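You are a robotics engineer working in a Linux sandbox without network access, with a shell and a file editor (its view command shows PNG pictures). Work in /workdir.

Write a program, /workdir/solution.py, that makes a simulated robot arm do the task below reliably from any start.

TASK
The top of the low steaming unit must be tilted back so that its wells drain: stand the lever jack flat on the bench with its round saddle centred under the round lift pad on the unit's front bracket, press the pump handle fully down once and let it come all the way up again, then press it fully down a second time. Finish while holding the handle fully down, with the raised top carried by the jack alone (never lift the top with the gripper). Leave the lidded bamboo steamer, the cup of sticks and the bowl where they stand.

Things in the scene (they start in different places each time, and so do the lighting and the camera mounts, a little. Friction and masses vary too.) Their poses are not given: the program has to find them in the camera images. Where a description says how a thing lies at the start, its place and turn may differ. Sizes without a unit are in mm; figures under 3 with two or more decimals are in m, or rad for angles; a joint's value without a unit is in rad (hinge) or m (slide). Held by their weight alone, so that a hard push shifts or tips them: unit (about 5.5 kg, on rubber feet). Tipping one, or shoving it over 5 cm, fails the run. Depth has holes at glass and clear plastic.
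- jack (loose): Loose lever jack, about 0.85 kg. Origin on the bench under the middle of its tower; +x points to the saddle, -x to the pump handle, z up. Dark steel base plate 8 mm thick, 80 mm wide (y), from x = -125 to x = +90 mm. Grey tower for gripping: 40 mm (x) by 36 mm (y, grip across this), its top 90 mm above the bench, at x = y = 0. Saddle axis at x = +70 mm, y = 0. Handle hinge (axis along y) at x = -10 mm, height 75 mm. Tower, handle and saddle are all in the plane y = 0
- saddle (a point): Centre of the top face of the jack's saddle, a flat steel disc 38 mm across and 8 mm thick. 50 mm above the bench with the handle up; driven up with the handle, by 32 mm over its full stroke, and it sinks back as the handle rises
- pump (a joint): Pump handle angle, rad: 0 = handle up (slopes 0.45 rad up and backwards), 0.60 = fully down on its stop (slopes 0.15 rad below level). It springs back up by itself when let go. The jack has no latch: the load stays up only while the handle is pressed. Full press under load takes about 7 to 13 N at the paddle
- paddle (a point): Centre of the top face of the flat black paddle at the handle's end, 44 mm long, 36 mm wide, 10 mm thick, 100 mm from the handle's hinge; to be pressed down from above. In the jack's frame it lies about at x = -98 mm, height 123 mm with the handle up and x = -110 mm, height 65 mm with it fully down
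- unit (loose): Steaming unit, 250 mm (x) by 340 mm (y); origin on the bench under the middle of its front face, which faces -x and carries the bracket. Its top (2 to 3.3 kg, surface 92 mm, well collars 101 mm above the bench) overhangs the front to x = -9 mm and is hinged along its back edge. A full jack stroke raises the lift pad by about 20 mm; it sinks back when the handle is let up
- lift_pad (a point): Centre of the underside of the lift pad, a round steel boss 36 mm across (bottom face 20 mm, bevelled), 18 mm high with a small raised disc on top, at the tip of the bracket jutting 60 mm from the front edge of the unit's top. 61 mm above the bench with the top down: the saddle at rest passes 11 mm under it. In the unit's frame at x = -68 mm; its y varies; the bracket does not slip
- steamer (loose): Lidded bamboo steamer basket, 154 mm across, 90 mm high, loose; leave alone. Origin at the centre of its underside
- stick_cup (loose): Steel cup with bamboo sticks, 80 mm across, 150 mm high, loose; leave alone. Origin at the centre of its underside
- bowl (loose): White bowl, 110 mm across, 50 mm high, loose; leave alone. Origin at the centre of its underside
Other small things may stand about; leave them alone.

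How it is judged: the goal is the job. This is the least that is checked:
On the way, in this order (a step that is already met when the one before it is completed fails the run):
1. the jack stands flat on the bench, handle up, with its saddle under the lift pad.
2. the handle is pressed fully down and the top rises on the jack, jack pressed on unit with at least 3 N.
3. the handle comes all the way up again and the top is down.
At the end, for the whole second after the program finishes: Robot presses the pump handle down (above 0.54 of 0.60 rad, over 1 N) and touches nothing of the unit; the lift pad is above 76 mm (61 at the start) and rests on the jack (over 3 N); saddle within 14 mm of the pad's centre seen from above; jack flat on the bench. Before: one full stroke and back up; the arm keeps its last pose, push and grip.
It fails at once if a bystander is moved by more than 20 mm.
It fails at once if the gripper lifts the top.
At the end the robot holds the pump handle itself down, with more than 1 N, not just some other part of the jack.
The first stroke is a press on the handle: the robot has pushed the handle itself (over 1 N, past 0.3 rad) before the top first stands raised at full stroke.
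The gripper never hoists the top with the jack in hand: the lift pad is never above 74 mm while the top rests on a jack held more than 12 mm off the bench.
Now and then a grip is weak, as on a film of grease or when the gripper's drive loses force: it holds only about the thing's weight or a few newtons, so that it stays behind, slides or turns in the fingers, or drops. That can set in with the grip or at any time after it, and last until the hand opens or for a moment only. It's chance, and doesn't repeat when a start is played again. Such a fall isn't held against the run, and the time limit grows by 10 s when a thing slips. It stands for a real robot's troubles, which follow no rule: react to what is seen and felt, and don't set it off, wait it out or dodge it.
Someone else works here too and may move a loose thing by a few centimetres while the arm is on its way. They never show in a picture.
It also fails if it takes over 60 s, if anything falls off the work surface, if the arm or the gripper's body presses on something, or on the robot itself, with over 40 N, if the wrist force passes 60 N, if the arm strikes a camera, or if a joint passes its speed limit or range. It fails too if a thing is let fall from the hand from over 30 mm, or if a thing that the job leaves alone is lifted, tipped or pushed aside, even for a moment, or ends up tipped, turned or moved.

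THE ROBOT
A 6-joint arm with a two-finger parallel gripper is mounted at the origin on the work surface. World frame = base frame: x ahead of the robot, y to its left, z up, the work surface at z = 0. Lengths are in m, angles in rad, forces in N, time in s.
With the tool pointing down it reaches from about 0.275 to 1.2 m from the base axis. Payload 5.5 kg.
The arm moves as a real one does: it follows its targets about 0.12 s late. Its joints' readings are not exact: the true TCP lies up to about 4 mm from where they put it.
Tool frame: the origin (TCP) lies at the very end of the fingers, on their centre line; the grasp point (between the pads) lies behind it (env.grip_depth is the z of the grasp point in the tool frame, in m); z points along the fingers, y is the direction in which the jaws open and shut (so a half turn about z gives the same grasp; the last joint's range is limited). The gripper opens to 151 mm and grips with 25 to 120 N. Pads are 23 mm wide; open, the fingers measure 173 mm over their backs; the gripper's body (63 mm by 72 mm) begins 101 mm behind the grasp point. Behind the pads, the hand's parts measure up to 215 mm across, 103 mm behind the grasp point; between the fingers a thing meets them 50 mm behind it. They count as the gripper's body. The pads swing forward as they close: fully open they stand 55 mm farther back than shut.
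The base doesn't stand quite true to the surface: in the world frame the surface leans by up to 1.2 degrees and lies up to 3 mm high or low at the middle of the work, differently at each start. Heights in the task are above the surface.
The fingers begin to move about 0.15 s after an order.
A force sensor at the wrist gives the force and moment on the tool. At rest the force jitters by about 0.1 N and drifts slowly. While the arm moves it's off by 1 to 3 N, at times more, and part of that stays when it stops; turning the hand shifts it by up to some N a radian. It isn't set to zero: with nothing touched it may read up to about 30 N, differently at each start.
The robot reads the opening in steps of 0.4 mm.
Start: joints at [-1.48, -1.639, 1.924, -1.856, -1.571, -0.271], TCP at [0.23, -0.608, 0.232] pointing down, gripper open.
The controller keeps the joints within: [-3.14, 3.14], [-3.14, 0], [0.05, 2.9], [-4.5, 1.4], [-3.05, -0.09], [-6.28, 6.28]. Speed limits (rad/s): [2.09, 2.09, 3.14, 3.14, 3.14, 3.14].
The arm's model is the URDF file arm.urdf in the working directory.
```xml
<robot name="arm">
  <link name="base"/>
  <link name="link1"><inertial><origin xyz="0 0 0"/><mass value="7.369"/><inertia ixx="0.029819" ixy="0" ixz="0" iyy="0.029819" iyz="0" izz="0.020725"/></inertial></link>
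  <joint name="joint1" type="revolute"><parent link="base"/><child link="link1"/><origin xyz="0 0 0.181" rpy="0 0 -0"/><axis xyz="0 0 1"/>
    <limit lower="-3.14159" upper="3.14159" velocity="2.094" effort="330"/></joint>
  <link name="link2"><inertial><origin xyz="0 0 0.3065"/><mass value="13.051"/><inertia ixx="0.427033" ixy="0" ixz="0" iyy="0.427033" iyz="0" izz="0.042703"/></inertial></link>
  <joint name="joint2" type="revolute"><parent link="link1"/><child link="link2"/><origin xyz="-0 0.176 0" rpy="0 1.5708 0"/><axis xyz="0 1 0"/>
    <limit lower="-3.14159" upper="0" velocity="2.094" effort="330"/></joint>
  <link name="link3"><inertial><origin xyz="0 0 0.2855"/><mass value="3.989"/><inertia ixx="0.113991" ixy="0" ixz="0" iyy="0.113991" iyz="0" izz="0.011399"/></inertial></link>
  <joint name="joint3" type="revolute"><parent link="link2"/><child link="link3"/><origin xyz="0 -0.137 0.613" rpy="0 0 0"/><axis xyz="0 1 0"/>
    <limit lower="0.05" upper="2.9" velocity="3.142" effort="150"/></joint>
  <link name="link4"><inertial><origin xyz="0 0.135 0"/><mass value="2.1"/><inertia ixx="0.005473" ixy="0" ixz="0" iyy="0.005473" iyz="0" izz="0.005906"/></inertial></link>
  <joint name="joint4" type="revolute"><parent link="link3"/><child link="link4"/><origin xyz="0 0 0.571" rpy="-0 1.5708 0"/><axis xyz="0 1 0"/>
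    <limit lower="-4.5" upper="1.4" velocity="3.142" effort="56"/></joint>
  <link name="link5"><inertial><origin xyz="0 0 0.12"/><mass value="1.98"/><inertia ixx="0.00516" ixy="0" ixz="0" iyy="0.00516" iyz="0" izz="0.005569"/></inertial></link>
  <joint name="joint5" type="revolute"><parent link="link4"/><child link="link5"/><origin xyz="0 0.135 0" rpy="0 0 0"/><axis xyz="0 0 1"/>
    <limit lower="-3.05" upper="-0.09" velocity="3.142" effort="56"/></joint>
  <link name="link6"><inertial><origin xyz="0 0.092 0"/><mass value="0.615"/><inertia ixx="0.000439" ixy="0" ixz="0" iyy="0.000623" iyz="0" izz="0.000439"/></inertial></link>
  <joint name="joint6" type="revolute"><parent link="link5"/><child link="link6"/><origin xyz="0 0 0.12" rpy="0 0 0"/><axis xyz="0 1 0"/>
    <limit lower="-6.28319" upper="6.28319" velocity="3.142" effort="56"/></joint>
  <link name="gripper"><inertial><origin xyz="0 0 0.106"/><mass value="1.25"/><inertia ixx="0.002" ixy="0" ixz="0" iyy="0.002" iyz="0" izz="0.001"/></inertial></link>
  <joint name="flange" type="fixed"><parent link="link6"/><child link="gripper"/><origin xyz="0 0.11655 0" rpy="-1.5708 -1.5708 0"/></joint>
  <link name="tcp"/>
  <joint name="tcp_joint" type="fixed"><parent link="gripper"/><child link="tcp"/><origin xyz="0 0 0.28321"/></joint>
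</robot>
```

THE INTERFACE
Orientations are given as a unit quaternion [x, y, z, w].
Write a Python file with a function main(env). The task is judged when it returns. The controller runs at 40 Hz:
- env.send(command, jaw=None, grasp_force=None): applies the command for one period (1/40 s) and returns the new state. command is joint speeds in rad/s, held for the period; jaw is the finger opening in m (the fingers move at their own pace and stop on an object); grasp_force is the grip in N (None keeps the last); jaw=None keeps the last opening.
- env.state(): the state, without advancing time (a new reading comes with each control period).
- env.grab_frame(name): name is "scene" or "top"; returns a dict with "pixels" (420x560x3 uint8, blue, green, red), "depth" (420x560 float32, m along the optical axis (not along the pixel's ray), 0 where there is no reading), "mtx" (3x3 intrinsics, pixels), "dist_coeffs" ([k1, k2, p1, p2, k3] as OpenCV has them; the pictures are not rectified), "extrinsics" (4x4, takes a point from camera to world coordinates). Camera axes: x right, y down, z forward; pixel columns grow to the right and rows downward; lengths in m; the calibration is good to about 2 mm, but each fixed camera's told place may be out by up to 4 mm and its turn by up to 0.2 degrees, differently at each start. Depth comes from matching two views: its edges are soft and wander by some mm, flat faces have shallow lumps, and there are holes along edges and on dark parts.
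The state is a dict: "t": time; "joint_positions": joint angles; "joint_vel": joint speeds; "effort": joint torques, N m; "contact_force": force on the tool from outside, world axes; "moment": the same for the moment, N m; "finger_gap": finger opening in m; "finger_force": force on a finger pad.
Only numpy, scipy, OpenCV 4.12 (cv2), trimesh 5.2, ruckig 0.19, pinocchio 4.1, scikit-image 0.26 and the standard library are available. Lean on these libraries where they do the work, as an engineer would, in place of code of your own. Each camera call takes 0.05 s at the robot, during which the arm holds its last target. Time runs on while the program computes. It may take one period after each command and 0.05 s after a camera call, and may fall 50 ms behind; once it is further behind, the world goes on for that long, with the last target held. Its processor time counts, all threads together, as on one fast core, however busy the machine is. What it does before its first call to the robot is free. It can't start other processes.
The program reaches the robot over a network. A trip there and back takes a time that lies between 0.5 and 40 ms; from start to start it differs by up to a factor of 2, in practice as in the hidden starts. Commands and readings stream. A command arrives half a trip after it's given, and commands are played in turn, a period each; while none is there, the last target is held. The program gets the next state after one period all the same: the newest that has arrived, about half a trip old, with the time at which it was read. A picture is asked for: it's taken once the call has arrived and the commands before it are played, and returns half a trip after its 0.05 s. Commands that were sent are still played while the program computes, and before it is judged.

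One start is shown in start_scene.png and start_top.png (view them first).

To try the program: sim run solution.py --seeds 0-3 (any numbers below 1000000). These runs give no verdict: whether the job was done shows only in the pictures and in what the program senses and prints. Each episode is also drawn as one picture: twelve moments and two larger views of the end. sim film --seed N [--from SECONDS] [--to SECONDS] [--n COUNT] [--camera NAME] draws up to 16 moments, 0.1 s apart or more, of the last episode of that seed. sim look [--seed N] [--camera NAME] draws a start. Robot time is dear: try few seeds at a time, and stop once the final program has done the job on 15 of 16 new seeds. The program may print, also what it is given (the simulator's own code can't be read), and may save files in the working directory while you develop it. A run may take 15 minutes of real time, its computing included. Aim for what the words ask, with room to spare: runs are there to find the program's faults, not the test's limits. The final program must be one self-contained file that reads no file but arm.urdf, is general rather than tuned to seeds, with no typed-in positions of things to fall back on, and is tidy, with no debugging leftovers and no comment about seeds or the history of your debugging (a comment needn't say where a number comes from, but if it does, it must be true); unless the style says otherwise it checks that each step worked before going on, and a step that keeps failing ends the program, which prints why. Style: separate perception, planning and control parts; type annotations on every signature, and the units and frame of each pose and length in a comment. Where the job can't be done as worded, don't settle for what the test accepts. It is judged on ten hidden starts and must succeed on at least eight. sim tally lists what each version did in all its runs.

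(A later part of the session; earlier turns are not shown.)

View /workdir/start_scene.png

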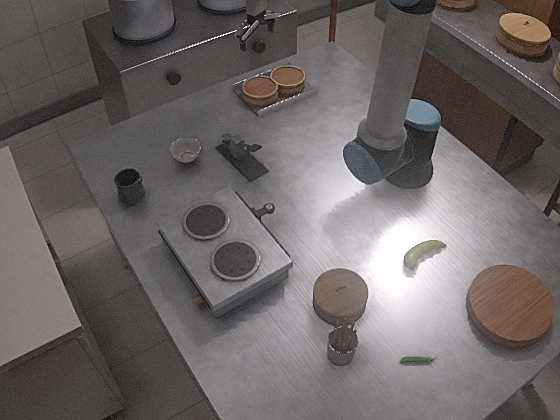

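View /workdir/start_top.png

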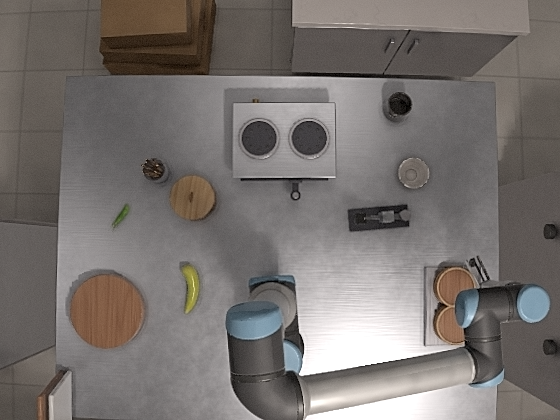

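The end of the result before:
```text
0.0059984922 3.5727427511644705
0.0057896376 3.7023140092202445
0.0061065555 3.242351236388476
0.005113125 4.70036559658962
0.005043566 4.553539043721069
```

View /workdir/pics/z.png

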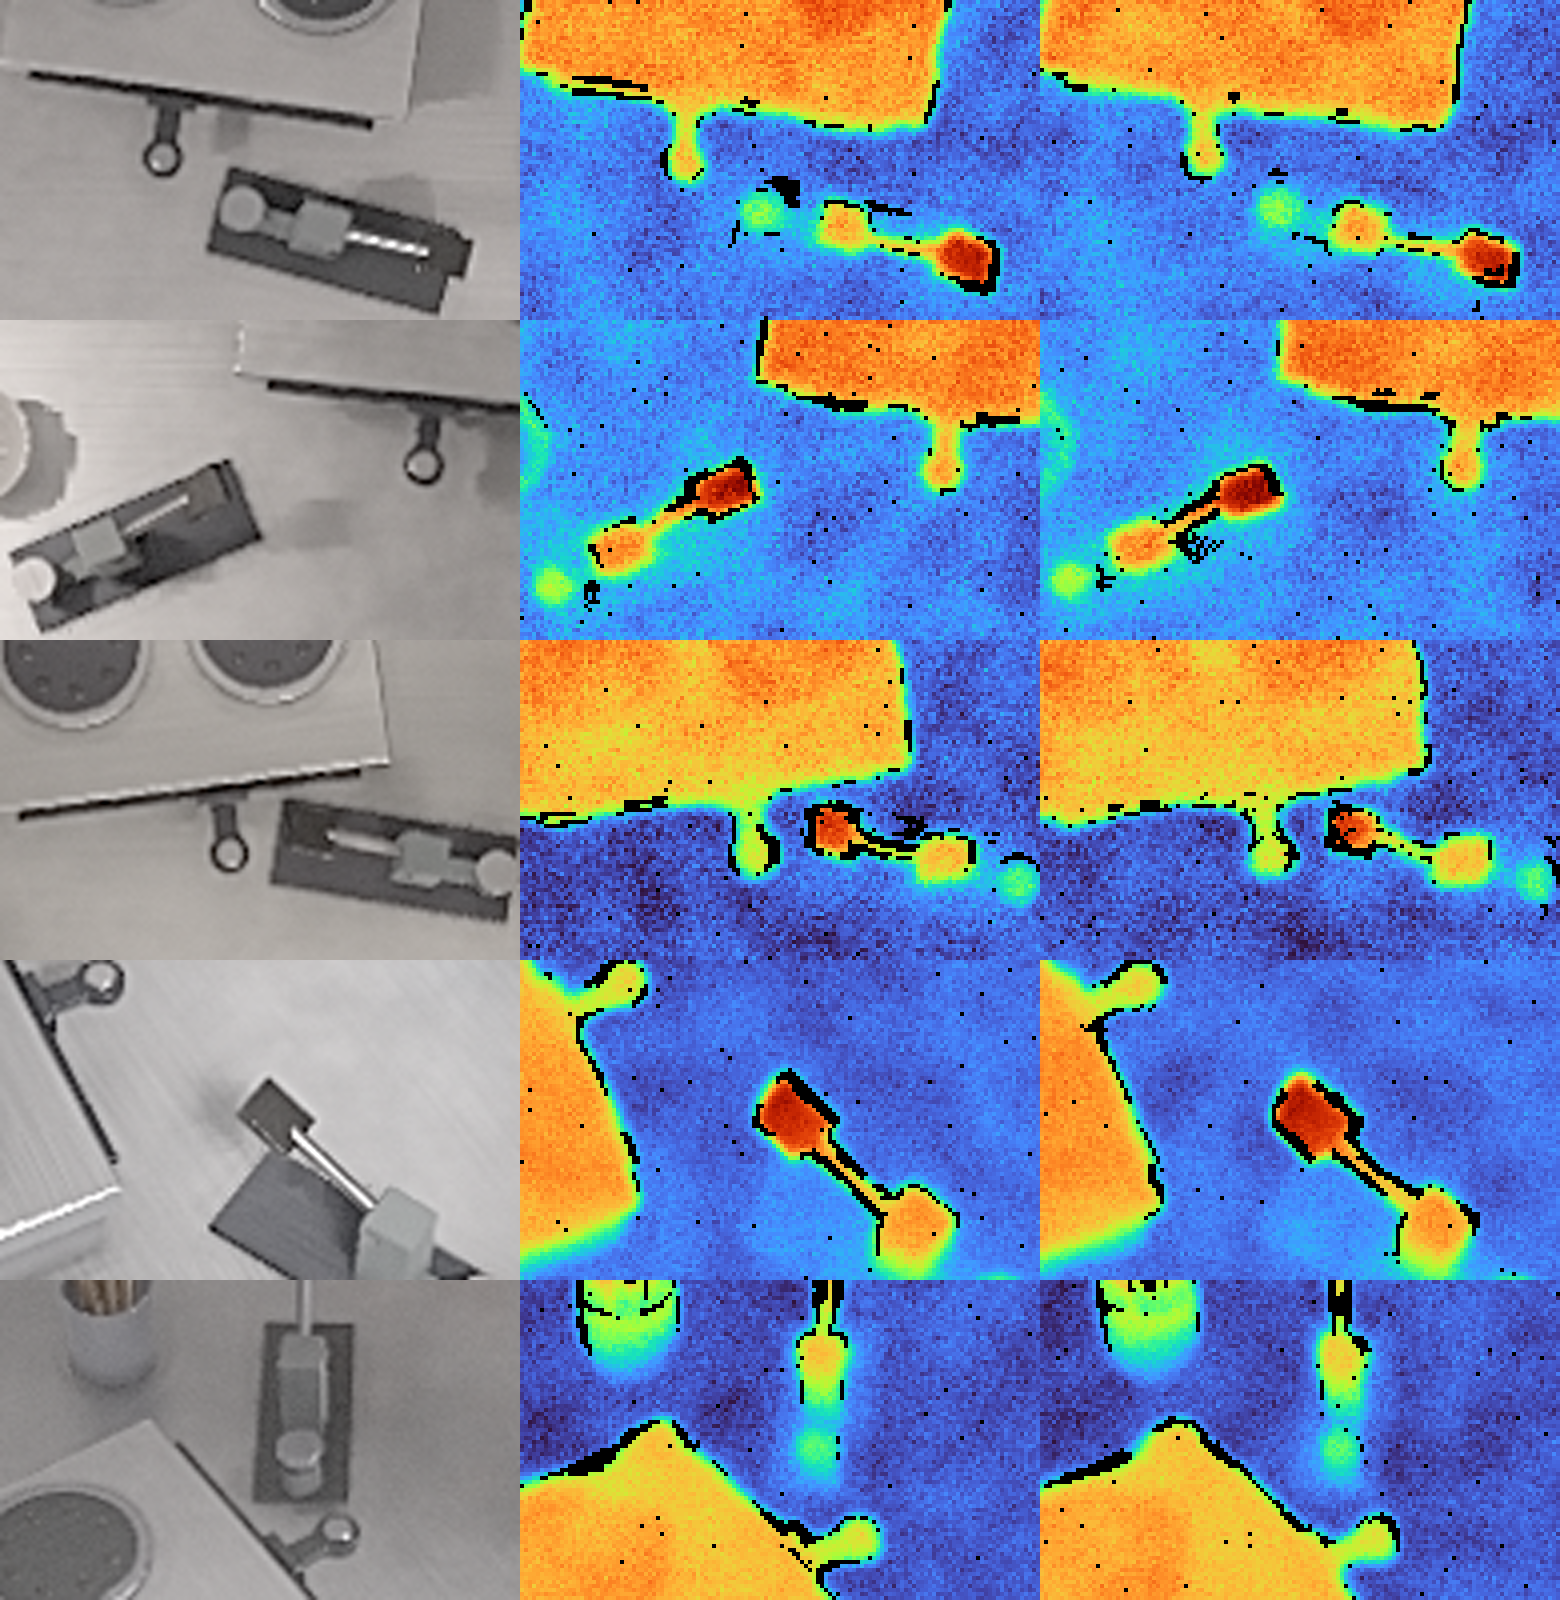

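```bash
cd /workdir; sim look --seed 2 --camera scene; cat > v3.py <<'E'
import pickle,cv2,numpy as np
def cloud(f,d):
    v,u=np.mgrid[:420,:560]
    r=cv2.undistortPointsIter(np.stack([u,v],-1).reshape(-1,1,2).astype(np.float32),np.array(f['mtx']),np.array(f['dist_coeffs']),None,None,(3,30,1e-9)).reshape(420,560,2)
    p=np.dstack([r,np.ones((420,560))])*d[...,None]
    T=np.array(f['extrinsics']);return p@T[:3,:3].T+T[:3,3]
def plane(P):
    P=P.reshape(-1,3);P=P[(P[:,0]>.1)&(P[:,0]<.85)&(abs(P[:,1])<.6)&(abs(P[:,2])<.04)]
    A=np.c_[P[:,:2]-[.5,0],np.ones(len(P))];m=np.ones(len(P),bool)
    for t in(.02,.012,.01,.01):
        c=np.linalg.lstsq(A[m],P[m,2],rcond=None)[0];m=abs(A@c-P[:,2])<t
    return c
for i in range(12):
    fr=pickle.load(open(f'data/s{i}.pkl','rb'))[0];o=[]
    for n in fr:
        d=np.mean([f['depth'] for f in fr[n]],0)*np.all([f['depth']>0 for f in fr[n]],0)
        o.append(plane(cloud(fr[n][0],d)))
    print(i,np.round(o[0]*1000,1),np.round(o[1]*1000,1))
rows=[]
for i,n,(u,v) in [(4,'top',(250,145)),(6,'top',(258,140)),(2,'scene',(200,265)),(7,'scene',(210,230)),(2,'scene',(320,305)),(7,'scene',(338,280))]:
    fs=pickle.load(open(f'data/s{i}.pkl','rb'))[0][n]
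    im=np.mean([f['pixels'] for f in fs],0)
    rows.append(cv2.resize((255*(im/255)**.7).astype(np.uint8)[v-55:v+55,u-75:u+75],None,fx=5,fy=5,interpolation=cv2.INTER_CUBIC))
cv2.imwrite('pics/z.png',np.vstack([np.hstack(rows[k:k+2]) for k in(0,2,4)]))
E
python3 v3.py
```

View /workdir/pics/z.png

```text
picture: /workdir/pics/look_1.png
0 [-2.7 10.   5.7] [-0.7 14.5  2.7]
1 [-15.7   2.3  -4.2] [-14.4  -0.    3.3]
2 [ 4.6 15.   4.6] [ 1.7 16.8 -2.2]
3 [19.3  2.3 -1.5] [19.6  4.4 -5. ]
4 [-13.4  -2.    1.5] [-14.2  -4.3  10.3]
5 [-0.4 16.2 -5.3] [-1.3 15.6  2.3]
6 [-15.5   1.9  -0.9] [-12.9   4.    3. ]
7 [ 9.8 14.8 -3.6] [ 7.6 16.4  2.5]
8 [-9.2 -4.3  2.9] [-4.3 -5.8  3.8]
9 [-15.3  -8.9   1.6] [-13.3  -4.   -2.9]
10 [-18.   10.5  -2. ] [-11.7   8.6  -2.6]
11 [ 6.1 -5.9 -5.6] [ 5.4 -6.8 -2.4]
```

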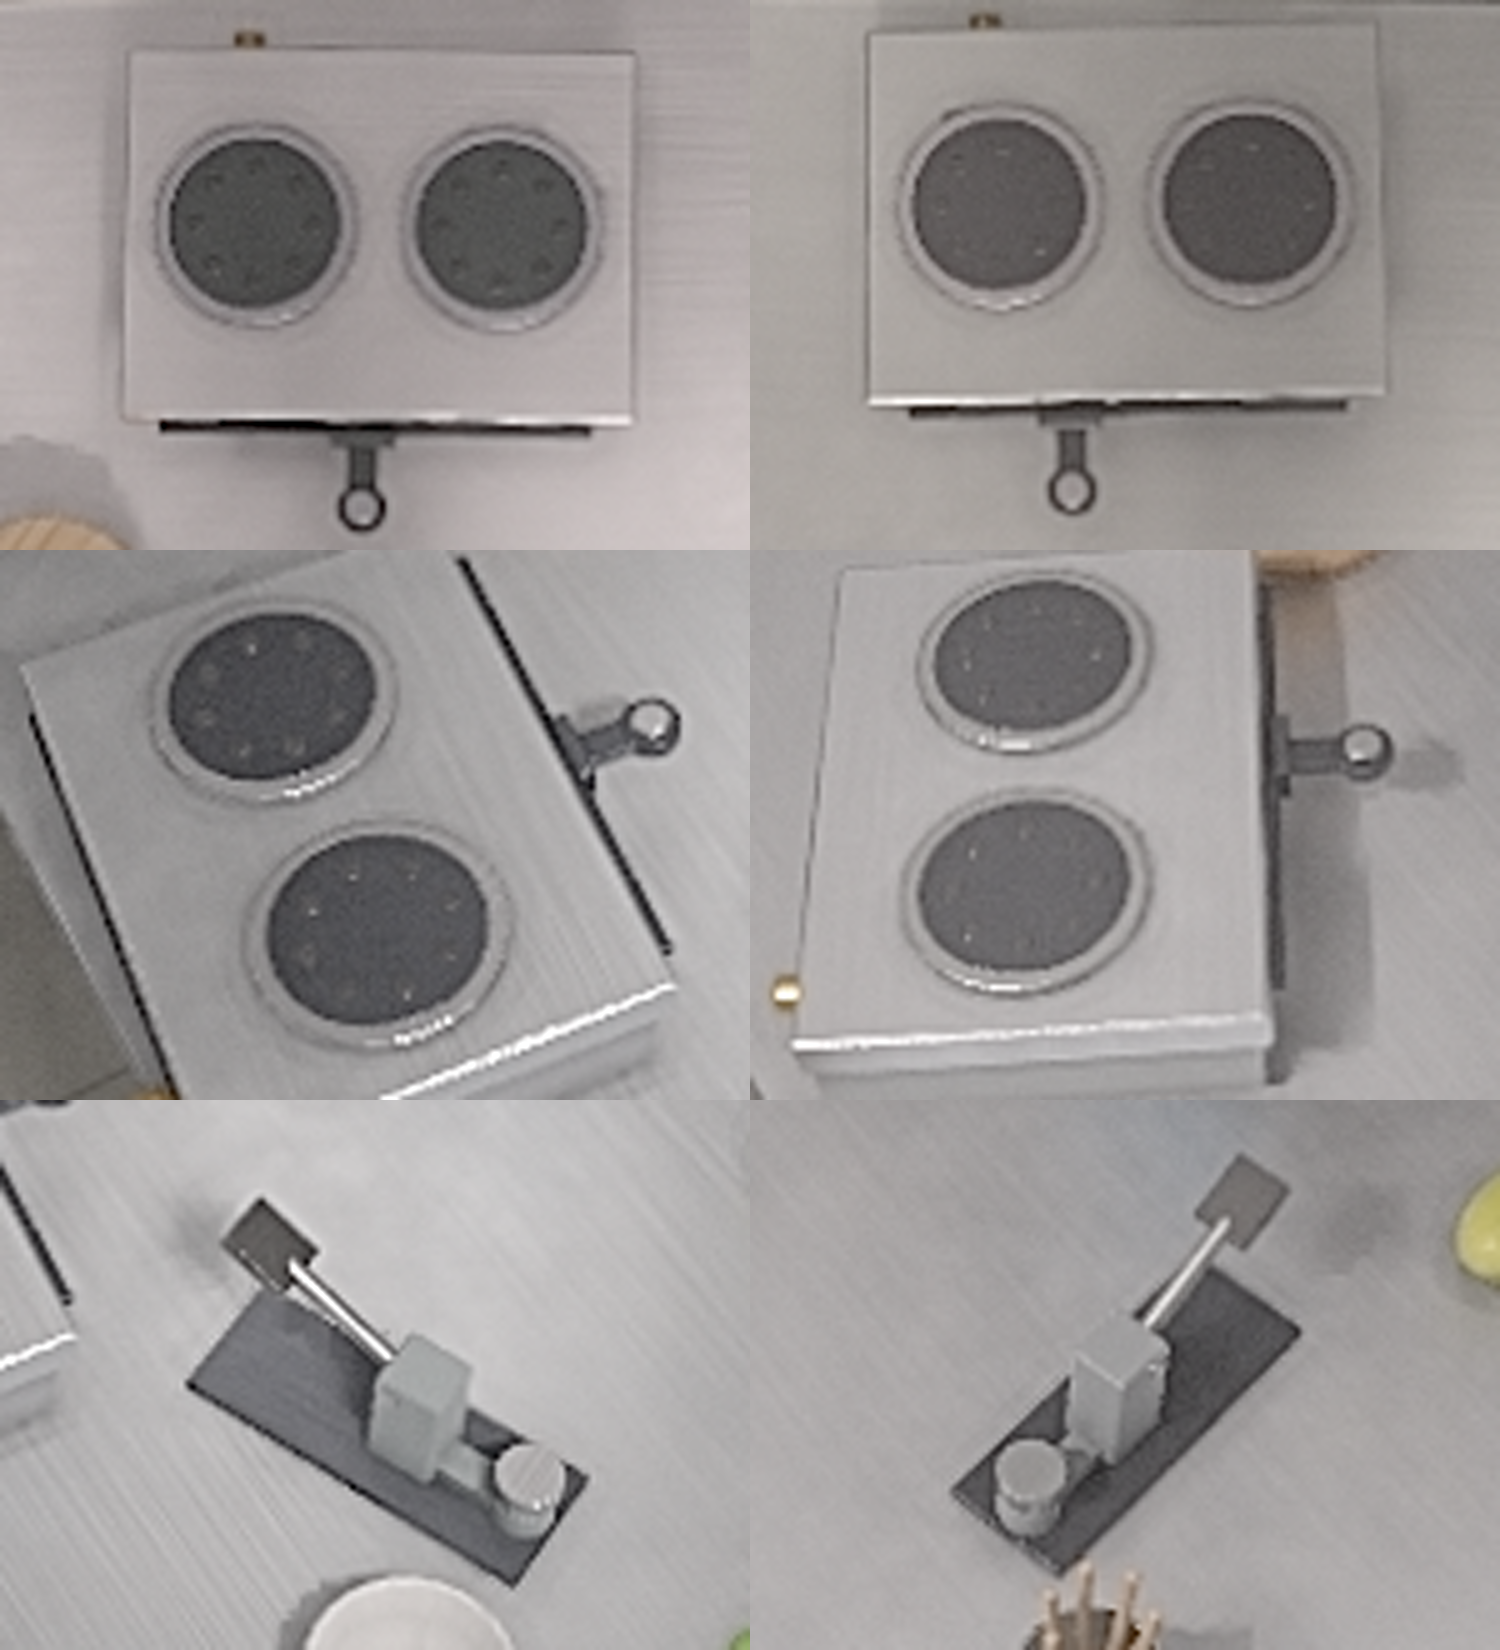

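```bash
cd /workdir; mkdir -p src; cat > src/a_head.py <<'E'
"""Stand the lever jack under the steaming unit's lift pad and pump it twice.

Lengths are in m, angles in rad, forces in N and times in s. Frames:
  world  the robot's base frame.
  bench  the world frame tilted and raised so that the work surface is z = 0.
  jack   on the bench under the tower, +x towards the saddle.
  unit   on the bench under the middle of the front face, +x into the unit.
A planar pose is [x, y, yaw] in the bench frame. A hand pose is [x, y, z, yaw]: the TCP in the
bench frame, fingers down along the bench's normal, jaws closing across the direction yaw.
"""
from __future__ import annotations

from dataclasses import dataclass
from pathlib import Path
from typing import Any, Callable

import cv2
import numpy as np
import pinocchio as pin
import ruckig
from scipy import ndimage
from scipy.spatial.transform import Rotation
from skimage.graph import MCP_Geometric

Array = np.ndarray

# Jack, in the jack frame (m, rad).
BASE_X = (-0.125, 0.090)
BASE_HALF_WIDTH = 0.040
BASE_TOP = 0.008
TOWER_HALF = (0.020, 0.018)
TOWER_TOP = 0.090
SADDLE_X = 0.070
SADDLE_TOP = 0.050
SADDLE_RADIUS = 0.019
HINGE_XZ = (-0.010, 0.075)
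HANDLE_LENGTH = 0.100
HANDLE_SLOPE = 0.45
PUMP_STROKE = 0.60
PADDLE_HALF = (0.022, 0.018, 0.005)

# Unit, in the unit frame (m). The wells and the bracket's width were measured in pictures.
TOP_X = (-0.009, 0.250)
TOP_HALF_WIDTH = 0.170
TOP_HEIGHT = 0.092
WELL_XY = (0.125, 0.082)
WELL_RADIUS = 0.057
WELL_HEIGHT = 0.101
PAD_X = -0.068
PAD_Z = (0.061, 0.079)
PAD_RADIUS = 0.018
BRACKET_HALF_WIDTH = 0.010

# Part of the bench that is searched and planned in, bench frame (m).
AREA_X = (0.10, 1.00)
AREA_Y = (-0.65, 0.65)


class StepFailed(Exception):
    """A step of the job did not work; the message says why."""


def wrap(angle: float | Array) -> float | Array:
    """The same angle in [-pi, pi), rad."""
    return (angle + np.pi) % (2 * np.pi) - np.pi


def to_bench(pose: Array, points: Array) -> Array:
    """Points (N x 2 or 3, m, in a thing's frame) in the bench frame, for planar poses (... x 3)."""
    x, y, yaw = (pose[..., i, None] for i in range(3))
    cos, sin = np.cos(yaw), np.sin(yaw)
    out = np.empty(pose.shape[:-1] + points.shape, pose.dtype)
    out[..., 0] = x + cos * points[:, 0] - sin * points[:, 1]
    out[..., 1] = y + sin * points[:, 0] + cos * points[:, 1]
    out[..., 2:] = points[:, 2:]
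    return out


def shifted(pose: Array, dx: float, dy: float = 0.0) -> Array:
    """A planar pose moved by (dx, dy), m, along its own axes."""
    return np.append(to_bench(pose, np.array([[dx, dy]]))[0], pose[2])


def to_local(pose: Array, points: Array) -> Array:
    """Bench points (... x 2, m) in the frame of a planar pose."""
    cos, sin = np.cos(pose[2]), np.sin(pose[2])
    return (points - pose[:2]) @ np.array([[cos, -sin], [sin, cos]])


def lattice(*axes: Any) -> Array:
    """Every combination of the values given for each axis, one to a row."""
    return np.stack(np.meshgrid(*axes, indexing="ij"), -1).reshape(-1, len(axes))


def span(half: float, step: float) -> Array:
    """Values from -half to +half, about a step apart, with zero among them."""
    return np.linspace(-half, half, 2 * round(half / step) + 1)


def handle_point(pump: float | Array, along: float, above: float) -> Array:
    """A point of the handle as (x, z) in the jack frame, m, at the pump angle (rad).

    It lies `along` (m) the handle from its hinge and `above` (m) its centre line.
    """
    slope = HANDLE_SLOPE - pump
    return np.stack([HINGE_XZ[0] - along * np.cos(slope) + above * np.sin(slope),
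                     HINGE_XZ[1] + along * np.sin(slope) + above * np.cos(slope)], -1)


E
cat > src/b_perc.py <<'E'
# ---------------------------------------------------------------------------------------------
# Perception
# ---------------------------------------------------------------------------------------------

@dataclass
class Part:
    """A convex part of a thing."""
    vertices: Array  # N x 3, m, in the thing's frame
    tone: float      # rough brightness, the bench being 1


@dataclass
class Model:
    """What a thing looks like. All points are N x 3, m, in the thing's frame."""
    parts: list[Part]        # the first lies under the rest
    surfaces: list[Array]    # groups of points on faces that look up
    dark: Array              # points on dark faces


def box(x: tuple[float, float], y: tuple[float, float], z: tuple[float, float]) -> Array:
    """Corners of a box with the given ranges, m."""
    return lattice(x, y, z)


def drum(x: float, y: float, radius: float, z: tuple[float, ...]) -> Array:
    """Rim points of an upright cylinder, m."""
    angle, height = lattice(np.linspace(0, 2 * np.pi, 24, endpoint=False), z).T
    return np.column_stack([x + radius * np.cos(angle), y + radius * np.sin(angle), height])


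def on_handle(along: Any, across: Any, above: Any) -> Array:
    """A lattice of points of the raised handle (m, from its hinge) in the jack frame."""
    a, y, h = lattice(along, across, above).T
    x, z = handle_point(0.0, a, h).T
    return np.column_stack([x, y, z])


def jack_model() -> Model:
    """The jack with its handle up."""
    (tx, ty), (px, py, pz) = TOWER_HALF, PADDLE_HALF
    plate = lattice(np.linspace(-0.112, 0.078, 7), (-0.030, 0.030), [BASE_TOP])
    paddle = on_handle(HANDLE_LENGTH + span(0.01, 0.01), (-0.007, 0.007), [pz])
    return Model(
        parts=[Part(box(BASE_X, (-BASE_HALF_WIDTH, BASE_HALF_WIDTH), (0, BASE_TOP)), 0.35),
               Part(box((-tx, tx), (-ty, ty), (BASE_TOP, TOWER_TOP)), 0.75),
               Part(drum(SADDLE_X, 0, SADDLE_RADIUS, (SADDLE_TOP - 0.008, SADDLE_TOP)), 0.85),
               Part(drum(SADDLE_X, 0, 0.016, (BASE_TOP, SADDLE_TOP - 0.008)), 0.7),
               Part(on_handle((HANDLE_LENGTH - px, HANDLE_LENGTH + px), (-py, py), (-pz, pz)), 0.35)],
        surfaces=[plate, paddle,
                  lattice((-0.009, 0.009), (-0.007, 0.007), [TOWER_TOP]),
                  lattice(SADDLE_X + np.array([-0.005, 0.005]), (-0.005, 0.005), [SADDLE_TOP])],
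        dark=plate)


def unit_model() -> Model:
    """The unit's top with its two wells, without the bracket."""
    wells = [(WELL_XY[0], side * WELL_XY[1]) for side in (-1, 1)]
    return Model(
        parts=[Part(drum(x, y, WELL_RADIUS, (WELL_HEIGHT,)), 0.3) for x, y in wells],
        surfaces=[lattice(np.linspace(TOP_X[0] + 0.012, TOP_X[1] - 0.012, 5),
                          span(TOP_HALF_WIDTH - 0.012, 0.06), [TOP_HEIGHT])],
        dark=np.vstack([drum(x, y, WELL_RADIUS - 0.008, (WELL_HEIGHT,))[::2] for x, y in wells]))


def pad_model() -> Model:
    """The lift pad and its bracket; origin on the bench under the pad, axes as the unit's."""
    reach, low, high = TOP_X[0] - PAD_X, PAD_Z[0] + 0.006, PAD_Z[1]
    bracket = lattice((0.020, 0.030, 0.040), [0.0], [high])
    return Model(
        parts=[Part(box((0, reach), (-BRACKET_HALF_WIDTH, BRACKET_HALF_WIDTH), (low, high)), 0.35),
               Part(drum(0, 0, PAD_RADIUS, (low, high)), 0.35)],
        surfaces=[lattice(span(0.006, 0.006), span(0.006, 0.006), [high]), bracket],
        dark=np.vstack([bracket, drum(0, 0, PAD_RADIUS - 0.003, (high,))[::3]]))


JACK, UNIT, PAD = jack_model(), unit_model(), pad_model()


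def bench_pose(plane: Array) -> Array:
    """The bench frame in the world (4 x 4, m) for the plane z = a x + b y + c, given as [a, b, c]."""
    pose = np.eye(4)
    pose[:3, :3] = Rotation.from_euler("xy", [np.arctan(plane[1]), -np.arctan(plane[0])]).as_matrix()
    pose[2, 3] = plane[2]
    return pose


def in_area(points: Array) -> Array:
    """Which of the points (... x 3, m, bench frame) lie over the working area."""
    x, y = points[..., 0], points[..., 1]
    return (x > AREA_X[0]) & (x < AREA_X[1]) & (y > AREA_Y[0]) & (y < AREA_Y[1])


def mean_depth(frames: list[dict]) -> Array:
    """Depth (m) averaged over the frames, NaN where none of them has a reading."""
    depth = np.array([frame["depth"] for frame in frames])
    count = (depth > 0).sum(0)
    return np.where(count > 0, depth.sum(0) / np.maximum(count, 1), np.nan).astype(np.float32)


class Camera:
    """A fixed camera, levelled against the bench as its own depth shows it."""

    def __init__(self, frames: list[dict]) -> None:
        first = frames[0]
        self.matrix = np.array(first["mtx"], float)
        self.distortion = np.array(first["dist_coeffs"], float)
        rows, cols = first["depth"].shape
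        pixels = lattice(np.arange(rows), np.arange(cols))[:, None, ::-1].astype(np.float32)
        flat = cv2.undistortPointsIter(pixels, self.matrix, self.distortion, None, None,
                                       (cv2.TERM_CRITERIA_COUNT, 10, 0))
        self.rays = np.dstack([flat.reshape(rows, cols, 2), np.ones((rows, cols), np.float32)])
        self.pose = np.array(first["extrinsics"], float)  # camera to world, then to bench, m
        self.plane = self._fit_plane(self.points(mean_depth(frames))[::2, ::2])
        self.pose = np.linalg.inv(bench_pose(self.plane)) @ self.pose

    @staticmethod
    def _fit_plane(points: Array) -> Array:
        """[a, b, c] of the plane z = a x + b y + c through most of the points (m, world frame)."""
        points = points[in_area(points) & (np.abs(points[..., 2]) < 0.04)].astype(float)
        if len(points) < 1000:
            raise StepFailed("the bench is not in view")
        design = np.column_stack([points[:, :2], np.ones(len(points))])
        near = np.ones(len(points), bool)
        for band in (0.020, 0.012, 0.010, 0.010):
            plane = np.linalg.lstsq(design[near], points[near, 2], rcond=None)[0]
            near = np.abs(design @ plane - points[:, 2]) < band
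        return plane

    def points(self, depth: Array) -> Array:
        """The point (m, bench frame) that each pixel of a depth picture (m) shows."""
        return cv2.transform(self.rays * depth[..., None], self.pose[:3])

    def project(self, points: Array) -> Array:
        """Pixels (... x 2) of points (... x 3, m, bench frame)."""
        inverse = np.linalg.inv(self.pose).astype(np.float32)
        local = points.astype(np.float32) @ inverse[:3, :3].T + inverse[:3, 3]
        x, y = local[..., 0] / local[..., 2], local[..., 1] / local[..., 2]
        k1, k2, p1, p2, k3 = self.distortion.tolist()
        (fx, _, cx), (_, fy, cy) = self.matrix[:2].tolist()
        r2 = x * x + y * y
        radial = 1 + r2 * (k1 + r2 * (k2 + r2 * k3))
        return np.stack([fx * (x * radial + 2 * p1 * x * y + p2 * (r2 + 2 * x * x)) + cx,
                         fy * (y * radial + 2 * p2 * x * y + p1 * (r2 + 2 * y * y)) + cy], -1)


def sample(image: Array, pixels: Array, method: int = cv2.INTER_LINEAR) -> Array:
    """Values of a picture at pixels (rows x cols x 2)."""
    chunks = np.array_split(pixels, len(pixels) // 30000 + 1)
    return np.concatenate([cv2.remap(image, chunk, None, method) for chunk in chunks])


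@dataclass
class Outline:
    """Points of a thing's outline that one camera can see."""
    points: Array    # N x 3, m, in the thing's frame
    contrast: Array  # N x 2, expected step in brightness along the picture's columns and rows


class View:
    """One camera's averaged pictures, prepared for matching models against them."""

    HEIGHT_TOLERANCE = 0.020  # m
    HIDDEN_BY = 0.035         # m; a reading this far above a point hides it

    def __init__(self, camera: Camera, frames: list[dict]) -> None:
        self.camera = camera
        self.points = camera.points(mean_depth(frames))  # m, bench frame
        self.height = np.ascontiguousarray(self.points[..., 2])
        grey = np.mean([cv2.cvtColor(f["pixels"], cv2.COLOR_BGR2GRAY) for f in frames], 0)
        grey = cv2.GaussianBlur(grey.astype(np.float32), (0, 0), 0.6)
        backdrop = cv2.morphologyEx(cv2.blur(grey, (5, 5)), cv2.MORPH_CLOSE, np.ones((51, 51)))
        backdrop = cv2.blur(backdrop, (21, 21)) + 1
        self.darkness = np.clip((0.75 - grey / backdrop) / 0.15, -1, 1)
        self.gradient = np.dstack([cv2.Sobel(grey, -1, 1, 0, scale=0.25) / backdrop,
                                   cv2.Sobel(grey, -1, 0, 1, scale=0.25) / backdrop])

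    def _excess(self, pose: Array, points: Array) -> tuple[Array, Array]:
        """Pixels of a thing's points (m) at planar poses, and how far (m) the readings lie above them."""
        pixels = self.camera.project(to_bench(pose.astype(np.float32), points))
        return pixels, sample(self.height, pixels, cv2.INTER_NEAREST) - points[:, 2]

    def area_score(self, model: Model, poses: Array) -> Array:
        """How well heights and dark faces agree (-1 to 1) with the model at each planar pose."""
        scores = []
        for surface in model.surfaces:
            excess = self._excess(poses, surface)[1]
            scores.append((np.abs(excess) < self.HEIGHT_TOLERANCE).mean(1)
                          - (excess < -self.HEIGHT_TOLERANCE).mean(1))
        pixels, excess = self._excess(poses, model.dark)
        dark = (sample(self.darkness, pixels) * ~(excess > self.HIDDEN_BY)).mean(1)
        return 0.6 * np.mean(scores, 0) + 0.4 * dark

    def outline(self, model: Model, pose: Array) -> Outline:
        """The unhidden edges of the model at a planar pose."""
        tones = np.ones(self.height.shape, np.float32)
        owner = np.full(self.height.shape, -1, np.int16)
        eye = self.camera.pose[:3, 3]
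        order = model.parts[:1] + sorted(model.parts[1:], key=lambda part: -np.linalg.norm(
            to_bench(pose, part.vertices).mean(0) - eye))
        points, normals, index = [], [], []
        for i, part in enumerate(order):
            pixels = self.camera.project(to_bench(pose, part.vertices))
            hull = cv2.convexHull(pixels, returnPoints=False).ravel()
            polygon = np.round(pixels[hull] * 16).astype(np.int32)
            cv2.fillConvexPoly(tones, polygon, part.tone, shift=4)
            cv2.fillConvexPoly(owner, polygon, i, shift=4)
            for a, b in zip(hull, np.roll(hull, -1)):
                side = pixels[b] - pixels[a]
                count = int(np.linalg.norm(side) / 2) + 1
                share = (np.arange(count)[:, None] + 0.5) / count
                points.append(part.vertices[a] + share * (part.vertices[b] - part.vertices[a]))
                normals += [np.array([side[1], -side[0]]) / np.linalg.norm(side)] * count
                index += [i] * count
        points, normals = np.vstack(points), np.array(normals)
        pixels, excess = self._excess(pose[None], points)
        step = (sample(tones, pixels + 1.8 * normals, cv2.INTER_NEAREST)[0]
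                - np.array([part.tone for part in order])[index])
        keep = ((sample(owner, pixels, cv2.INTER_NEAREST)[0] <= index)
                & ~(excess[0] > self.HIDDEN_BY) & (np.abs(step) > 0.2))
        return Outline(points[keep], (normals * step[:, None])[keep])

    def edge_match(self, outline: Outline, poses: Array) -> Array:
        """Poses x points: how well the picture's edges agree with an outline at planar poses."""
        if len(outline.points) == 0:
            return np.zeros((len(poses), 0))
        pixels = self.camera.project(to_bench(poses.astype(np.float32), outline.points))
        return np.tanh(2 * np.einsum("pnk,nk->pn", sample(self.gradient, pixels), outline.contrast))


@dataclass
class Match:
    """Where a model fits the pictures, and how well."""
    pose: Array     # planar pose, bench frame
    support: float  # share of the unhidden outline that lies on an edge in the pictures
    seen: int       # number of unhidden outline points


def around(pose: Array, reach: float, step: float, turn: float, turn_step: float) -> Array:
    """A lattice of planar poses within reach (m) and turn (rad) of a planar pose."""
    return pose + lattice(span(reach, step), span(reach, step), span(turn, turn_step))


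def best_by_area(views: list[View], model: Model, poses: Array) -> Array:
    """The planar pose amid those of `poses` that suit heights and dark faces best."""
    score = sum(view.area_score(model, poses) for view in views)
    best = poses[score.argmax()]
    offsets = poses[score > score.max() - 0.03] - best
    offsets[:, 2] = wrap(offsets[:, 2])
    return best + offsets[(np.abs(offsets) < [0.02, 0.02, 0.3]).all(1)].mean(0)


def fit_edges(views: list[View], model: Model, pose: Array, turn: float = 0.12) -> Match:
    """Refine a planar pose, by up to about 15 mm and `turn` (rad), on the edges in the pictures."""
    for reach, step, scale in ((0.012, 0.002, 1.0), (0.003, 0.001, 0.25), (0.001, 0.00033, 0.06)):
        outlines = [view.outline(model, pose) for view in views]
        poses = around(pose, reach, step, turn * scale, 0.12 * scale / 4)
        match = np.hstack([v.edge_match(o, poses) for v, o in zip(views, outlines)])
        best = match.sum(1).argmax()
        pose = poses[best]
    seen = match.shape[1]
    return Match(pose, float((match[best] > 0.08).sum() / max(seen, 1)), seen)


def spots_at_height(views: list[View], height: float, cell: float) -> Array:
    """Bench positions (N x 2, m), on a grid of `cell` (m), where something is `height` (m) high."""
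    spots = [v.points[in_area(v.points) & (np.abs(v.height - height) < 0.015)] for v in views]
    return np.unique(np.round(np.vstack(spots)[:, :2] / cell), axis=0) * cell


def with_yaws(spots: Array, step: float) -> Array:
    """Planar poses at each of the spots (N x 2, m, bench frame) all round, a step (rad) apart."""
    yaws = np.arange(-np.pi, np.pi, step)
    return np.column_stack([np.repeat(spots, len(yaws), 0), np.tile(yaws, len(spots))])


def find_unit(view: View) -> tuple[Match, Match]:
    """Search one view for the unit and its lift pad."""
    raised = in_area(view.points) & (np.abs(view.height - TOP_HEIGHT) < 0.025)
    raised = cv2.morphologyEx(raised.astype(np.uint8), cv2.MORPH_CLOSE, np.ones((3, 3)))
    inside = cv2.distanceTransform(raised, cv2.DIST_L2, 3)
    core = view.points[inside > 0.9 * inside.max()]
    centres = np.nanmedian(core[:, :2], 0) + lattice(span(0.05, 0.01), span(0.05, 0.01))
    poses = with_yaws(centres, 0.1)
    poses[:, :2] = to_bench(poses, np.array([[-WELL_XY[0], 0.0]]))[:, 0]
    pose = best_by_area([view], UNIT, poses)
    pose = fit_edges([view], UNIT, best_by_area([view], UNIT, around(pose, 0.015, 0.005, 0.1, 0.025))).pose
    # The top looks the same after a half turn: the front is the side with the bracket.
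    fronts = [pose, shifted(pose, 2 * WELL_XY[0]) + [0, 0, np.pi]]
    pads = np.array([shifted(front, PAD_X, y) for front in fronts for y in span(TOP_HALF_WIDTH, 0.002)])
    pad = best_by_area([view], PAD, pads)
    front = min(fronts, key=lambda front: abs(wrap(front[2] - pad[2])))
    return fit_edges([view], UNIT, front), fit_edges([view], PAD, pad, turn=0.0)


def find_jack(views: list[View], unit: Array, near: Array | None = None) -> Match:
    """Search for the jack: everywhere, or within some cm of the planar pose `near`."""
    if near is None:
        spots = spots_at_height(views, TOWER_TOP, 0.012)
        poses = with_yaws(spots[~over_unit(unit, spots, 0.0)], 0.12)
    else:
        poses = around(near, 0.07, 0.01, 0.6, 0.1)
    pose = best_by_area(views, JACK, poses)
    pose = best_by_area(views, JACK, around(pose, 0.012, 0.004, 0.12, 0.04))
    return fit_edges(views, JACK, pose)


def over_unit(unit: Array, points: Array, margin: float) -> Array:
    """Which bench points (N x 2, m) lie within margin (m) of the top of the unit at a planar pose."""
    x, y = to_local(unit, points).T
    return (x > TOP_X[0] - margin) & (x < TOP_X[1] + margin) & (np.abs(y) < TOP_HALF_WIDTH + margin)


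E
cat > t1.py <<'E'
import pickle,time,sys
exec(open('src/a_head.py').read()+open('src/b_perc.py').read())
np.set_printoptions(precision=1,suppress=True,linewidth=200)
def draw(view,img,items,c,half=55):
    u,v=view.camera.project(np.array([[c[0],c[1],.05]]))[0].astype(int);S=4
    im=cv2.getRectSubPix((255*(img/255)**.7).astype(np.uint8),(2*half+1,2*half+1),(int(u),int(v)));im=cv2.resize(im,None,fx=S,fy=S,interpolation=cv2.INTER_CUBIC)
    for m,p in items:
        for q in view.camera.project(to_bench(p,view.outline(m,p).points)):
            cv2.circle(im,tuple(np.round((q-[u-half,v-half]+.5)*S-.5).astype(int).tolist()),1,(0,0,255),-1)
    return im
if __name__=='__main__':
  ims=[]
  for i in range(12):
    fr=pickle.load(open(f'data/s{i}.pkl','rb'))[0];R=[];t=time.process_time()
    for n in fr:
        v=View(Camera(fr[n]),fr[n]);u,p=find_unit(v);j=find_jack([v],u.pose);R.append((u,p,j))
        if i in(0,4,11): ims+= [draw(v,fr[n][0]['pixels'],[(UNIT,u.pose),(PAD,p.pose)],u.pose),draw(v,fr[n][0]['pixels'],[(JACK,j.pose)],j.pose)]
    d=[(b.pose-a.pose) for a,b in zip(*R)]
    for x in d:x[2]=wrap(x[2])
    print(i,'du',d[0]*1e3,'dp-du',(d[1]-d[0])[:2]*1e3,'dj-dp',(d[2]-d[1])*1e3,'padlocal',[to_local(r[0].pose,r[1].pose[:2])*1e3 for r in R],[(round(m.support,2),m.seen) for r in R for m in r],round(time.process_time()-t,2))
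  cv2.imwrite('pics/z.png',np.vstack([np.hstack(ims[k:k+4]) for k in range(0,len(ims),4)]))
E
python3 t1.py
```

View /workdir/pics/z.png

```text
0 du [  2.    4.3 -24.8] dp-du [-3.3 -5.1] dj-dp [ 2.9  0.7 20.9] padlocal [array([-67.2,  25.5]), array([-70.3,  18.2])] [(0.88, 144), (0.9, 39), (0.97, 143), (0.74, 137), (0.69, 42), (0.95, 151)] 4.43
1 du [ 5.5 -3.6  1.5] dp-du [1.  1.7] dj-dp [ 2.5 -1.1 -1.5] padlocal [array([-68.9, -13.5]), array([-68.2, -11.6])] [(0.79, 144), (0.89, 38), (0.97, 157), (0.84, 144), (0.89, 44), (0.88, 145)] 1.21
2 du [-5.7  0.3  2.3] dp-du [-2.5 -0.5] dj-dp [2.3 2.2 5.4] padlocal [array([-66.3,   9.2]), array([-68.8,   8.6])] [(0.96, 144), (0.89, 38), (0.92, 131), (0.83, 144), (0.86, 43), (0.9, 184)] 0.92
3 du [ 1.5  0.8 -2.8] dp-du [-1.6  0.8] dj-dp [ 2.1  0.5 -8.9] padlocal [array([-68.1, -31.7]), array([-69.7, -31.5])] [(0.96, 144), (0.87, 39), (0.98, 125), (0.8, 138), (0.88, 42), (0.83, 121)] 0.9
4 du [-0.8  1.9  2.4] dp-du [-1.7 -2.2] dj-dp [1.4 1.3 1.5] padlocal [array([-68.3,   9.7]), array([-69.9,   7.6])] [(0.88, 144), (0.89, 38), (0.99, 141), (0.71, 144), (0.77, 43), (0.87, 148)] 1.55
5 du [-0.8 -3.9  4.6] dp-du [ 0.6 -0.1] dj-dp [ 4.2  1.7 -2.1] padlocal [array([-69.3, -35.3]), array([-68.9, -35. ])] [(0.85, 144), (0.89, 38), (0.97, 141), (0.82, 144), (0.91, 43), (0.85, 159)] 1.56
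6 du [ 1.  -1.   1.6] dp-du [-2.4 -0.8] dj-dp [ 2.8  2.  -0.1] padlocal [array([-68.7,  40.4]), array([-71.1,  39.8])] [(0.85, 144), (0.89, 38), (0.98, 142), (0.82, 144), (0.88, 42), (0.76, 182)] 0.99
7 du [-7.5  2.4  7.1] dp-du [1.2 0.9] dj-dp [ 2.7 -0.6 -3.8] padlocal [array([-67.8, -17. ]), array([-67.4, -15.2])] [(0.87, 144), (0.87, 39), (0.98, 129), (0.82, 138), (0.86, 43), (0.91, 204)] 1.13
8 du [7.9 0.8 2.1] dp-du [-3.1 -0.4] dj-dp [5.  1.5 8.3] padlocal [array([-68.2,  29.3]), array([-71.1,  28.7])] [(0.89, 144), (0.87, 39), (0.97, 132), (0.86, 138), (0.9, 41), (0.77, 154)] 0.77
9 du [-3.5 -3.9 16.4] dp-du [-3.5  3.1] dj-dp [ 0.5  1.7 -2.8] padlocal [array([-67.5,  15.9]), array([-70.2,  20.6])] [(0.92, 144), (0.89, 37), (0.89, 149), (0.71, 144), (0.78, 41), (0.93, 138)] 0.9
10 du [  3.1  -2.1 -21.1] dp-du [-2.4 -2.9] dj-dp [ 2.6  2.8 17.9] padlocal [array([-69.1,   3.1]), array([-71.8,  -1.1])] [(0.76, 144), (0.9, 40), (0.96, 148), (0.8, 137), (0.76, 41), (0.99, 159)] 0.89
11 du [ 5.5 -7.3  7.5] dp-du [-1.7  1.3] dj-dp [  3.2   3.3 -12.5] padlocal [array([-68.3, -30.3]), array([-70. , -28.3])] [(0.88, 144), (0.9, 39), (0.97, 129), (0.85, 141), (0.66, 41), (0.76, 80)] 1.03
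```

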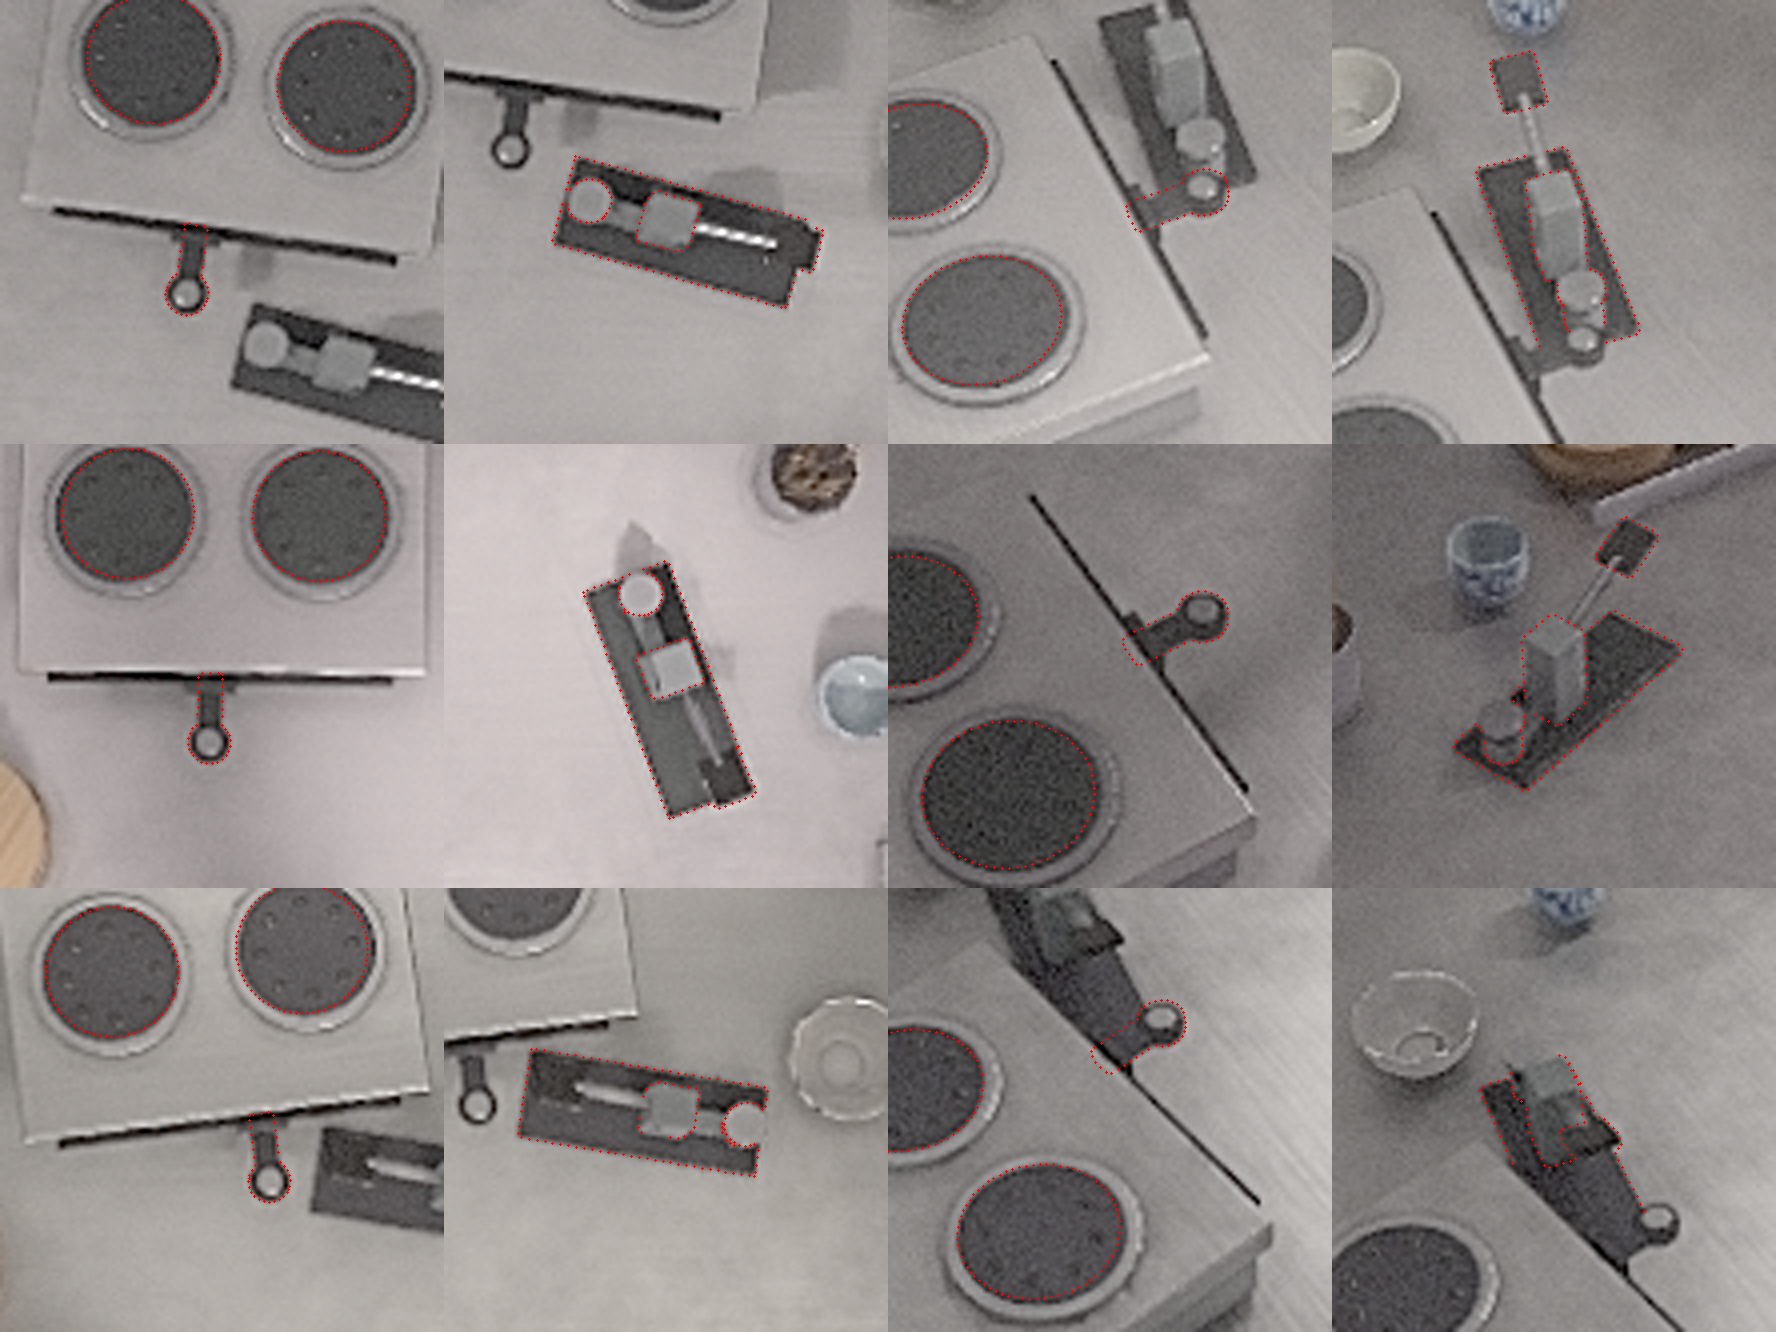

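```bash
cd /workdir; cat > t2.py <<'E'
exec(open('t1.py').read().split("if __name__")[0])
cv2.setNumThreads(1)
D=[]
for i in range(12):
    fr=pickle.load(open(f'data/s{i}.pkl','rb'))[0];R=[]
    for n in fr:
        v=View(Camera(fr[n]),fr[n]);u,p=find_unit(v);j=find_jack([v],u.pose);R.append((v,u,p,j))
    D.append(R)
def sc(v,m,p):
    o=v.outline(m,p);return v.edge_match(o,p[None]).mean()
for r in(.058,.059,.060,.061):
  for y in (.081,.082,.083):
    WELL_RADIUS=r;WELL_XY=(.125,y);m=unit_model()
    F=[[fit_edges([v],m,u.pose).pose for v,u,p,j in R] for R in D[:8]]
    print(r,y,np.mean([[sc(R[k][0],m,f[k]) for k in(0,1)] for R,f in zip(D,F)],0)*100,
      'du-dj',np.mean([f[1]-f[0]-(R[1][3].pose-R[0][3].pose) for R,f in zip(D,F)],0)*1e3,np.std([f[1]-f[0]-(R[1][3].pose-R[0][3].pose) for R,f in zip(D,F)],0)*1e3)
E
python3 t2.py
```

```text
0.058 0.081 [36.3 34. ] du-dj [-1.2  0.2  0.7] [   1.4    1.5 3139.2]
0.058 0.082 [40.5 38.1] du-dj [-1.3  0.3 -0.7] [   1.5    1.2 3140.1]
0.058 0.083 [44.1 41.5] du-dj [-1.2  0.1  0.2] [   1.5    1.  3140. ]
0.059 0.081 [38.7 37.8] du-dj [-1.3  0.2 -0.5] [   1.3    1.3 3138.1]
0.059 0.082 [44.2 43.3] du-dj [-1.1  0.3  0.9] [   1.2    1.  3140. ]
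0.059 0.083 [48.8 47.6] du-dj [-1.1  0.2  0.9] [   1.2    0.9 3140.9]
0.06 0.081 [39.2 39.1] du-dj [-1.3 -0.1  0.9] [   1.3    1.3 3137.7]
0.06 0.082 [45.3 45.2] du-dj [-1.2 -0.   0.9] [   1.2    1.1 3139. ]
0.06 0.083 [50.2 50. ] du-dj [-1.1 -0.1  2.2] [   1.3    0.9 3139.6]
0.061 0.081 [37.7 37.6] du-dj [-1.4 -0.3  0.7] [   1.4    1.6 3139. ]
0.061 0.082 [43.5 43.5] du-dj [-1.2  0.   0.2] [   1.1    1.2 3138.6]
0.061 0.083 [48.1 48.1] du-dj [-1.1 -0.2  0.4] [   1.2    1.1 3139. ]
```

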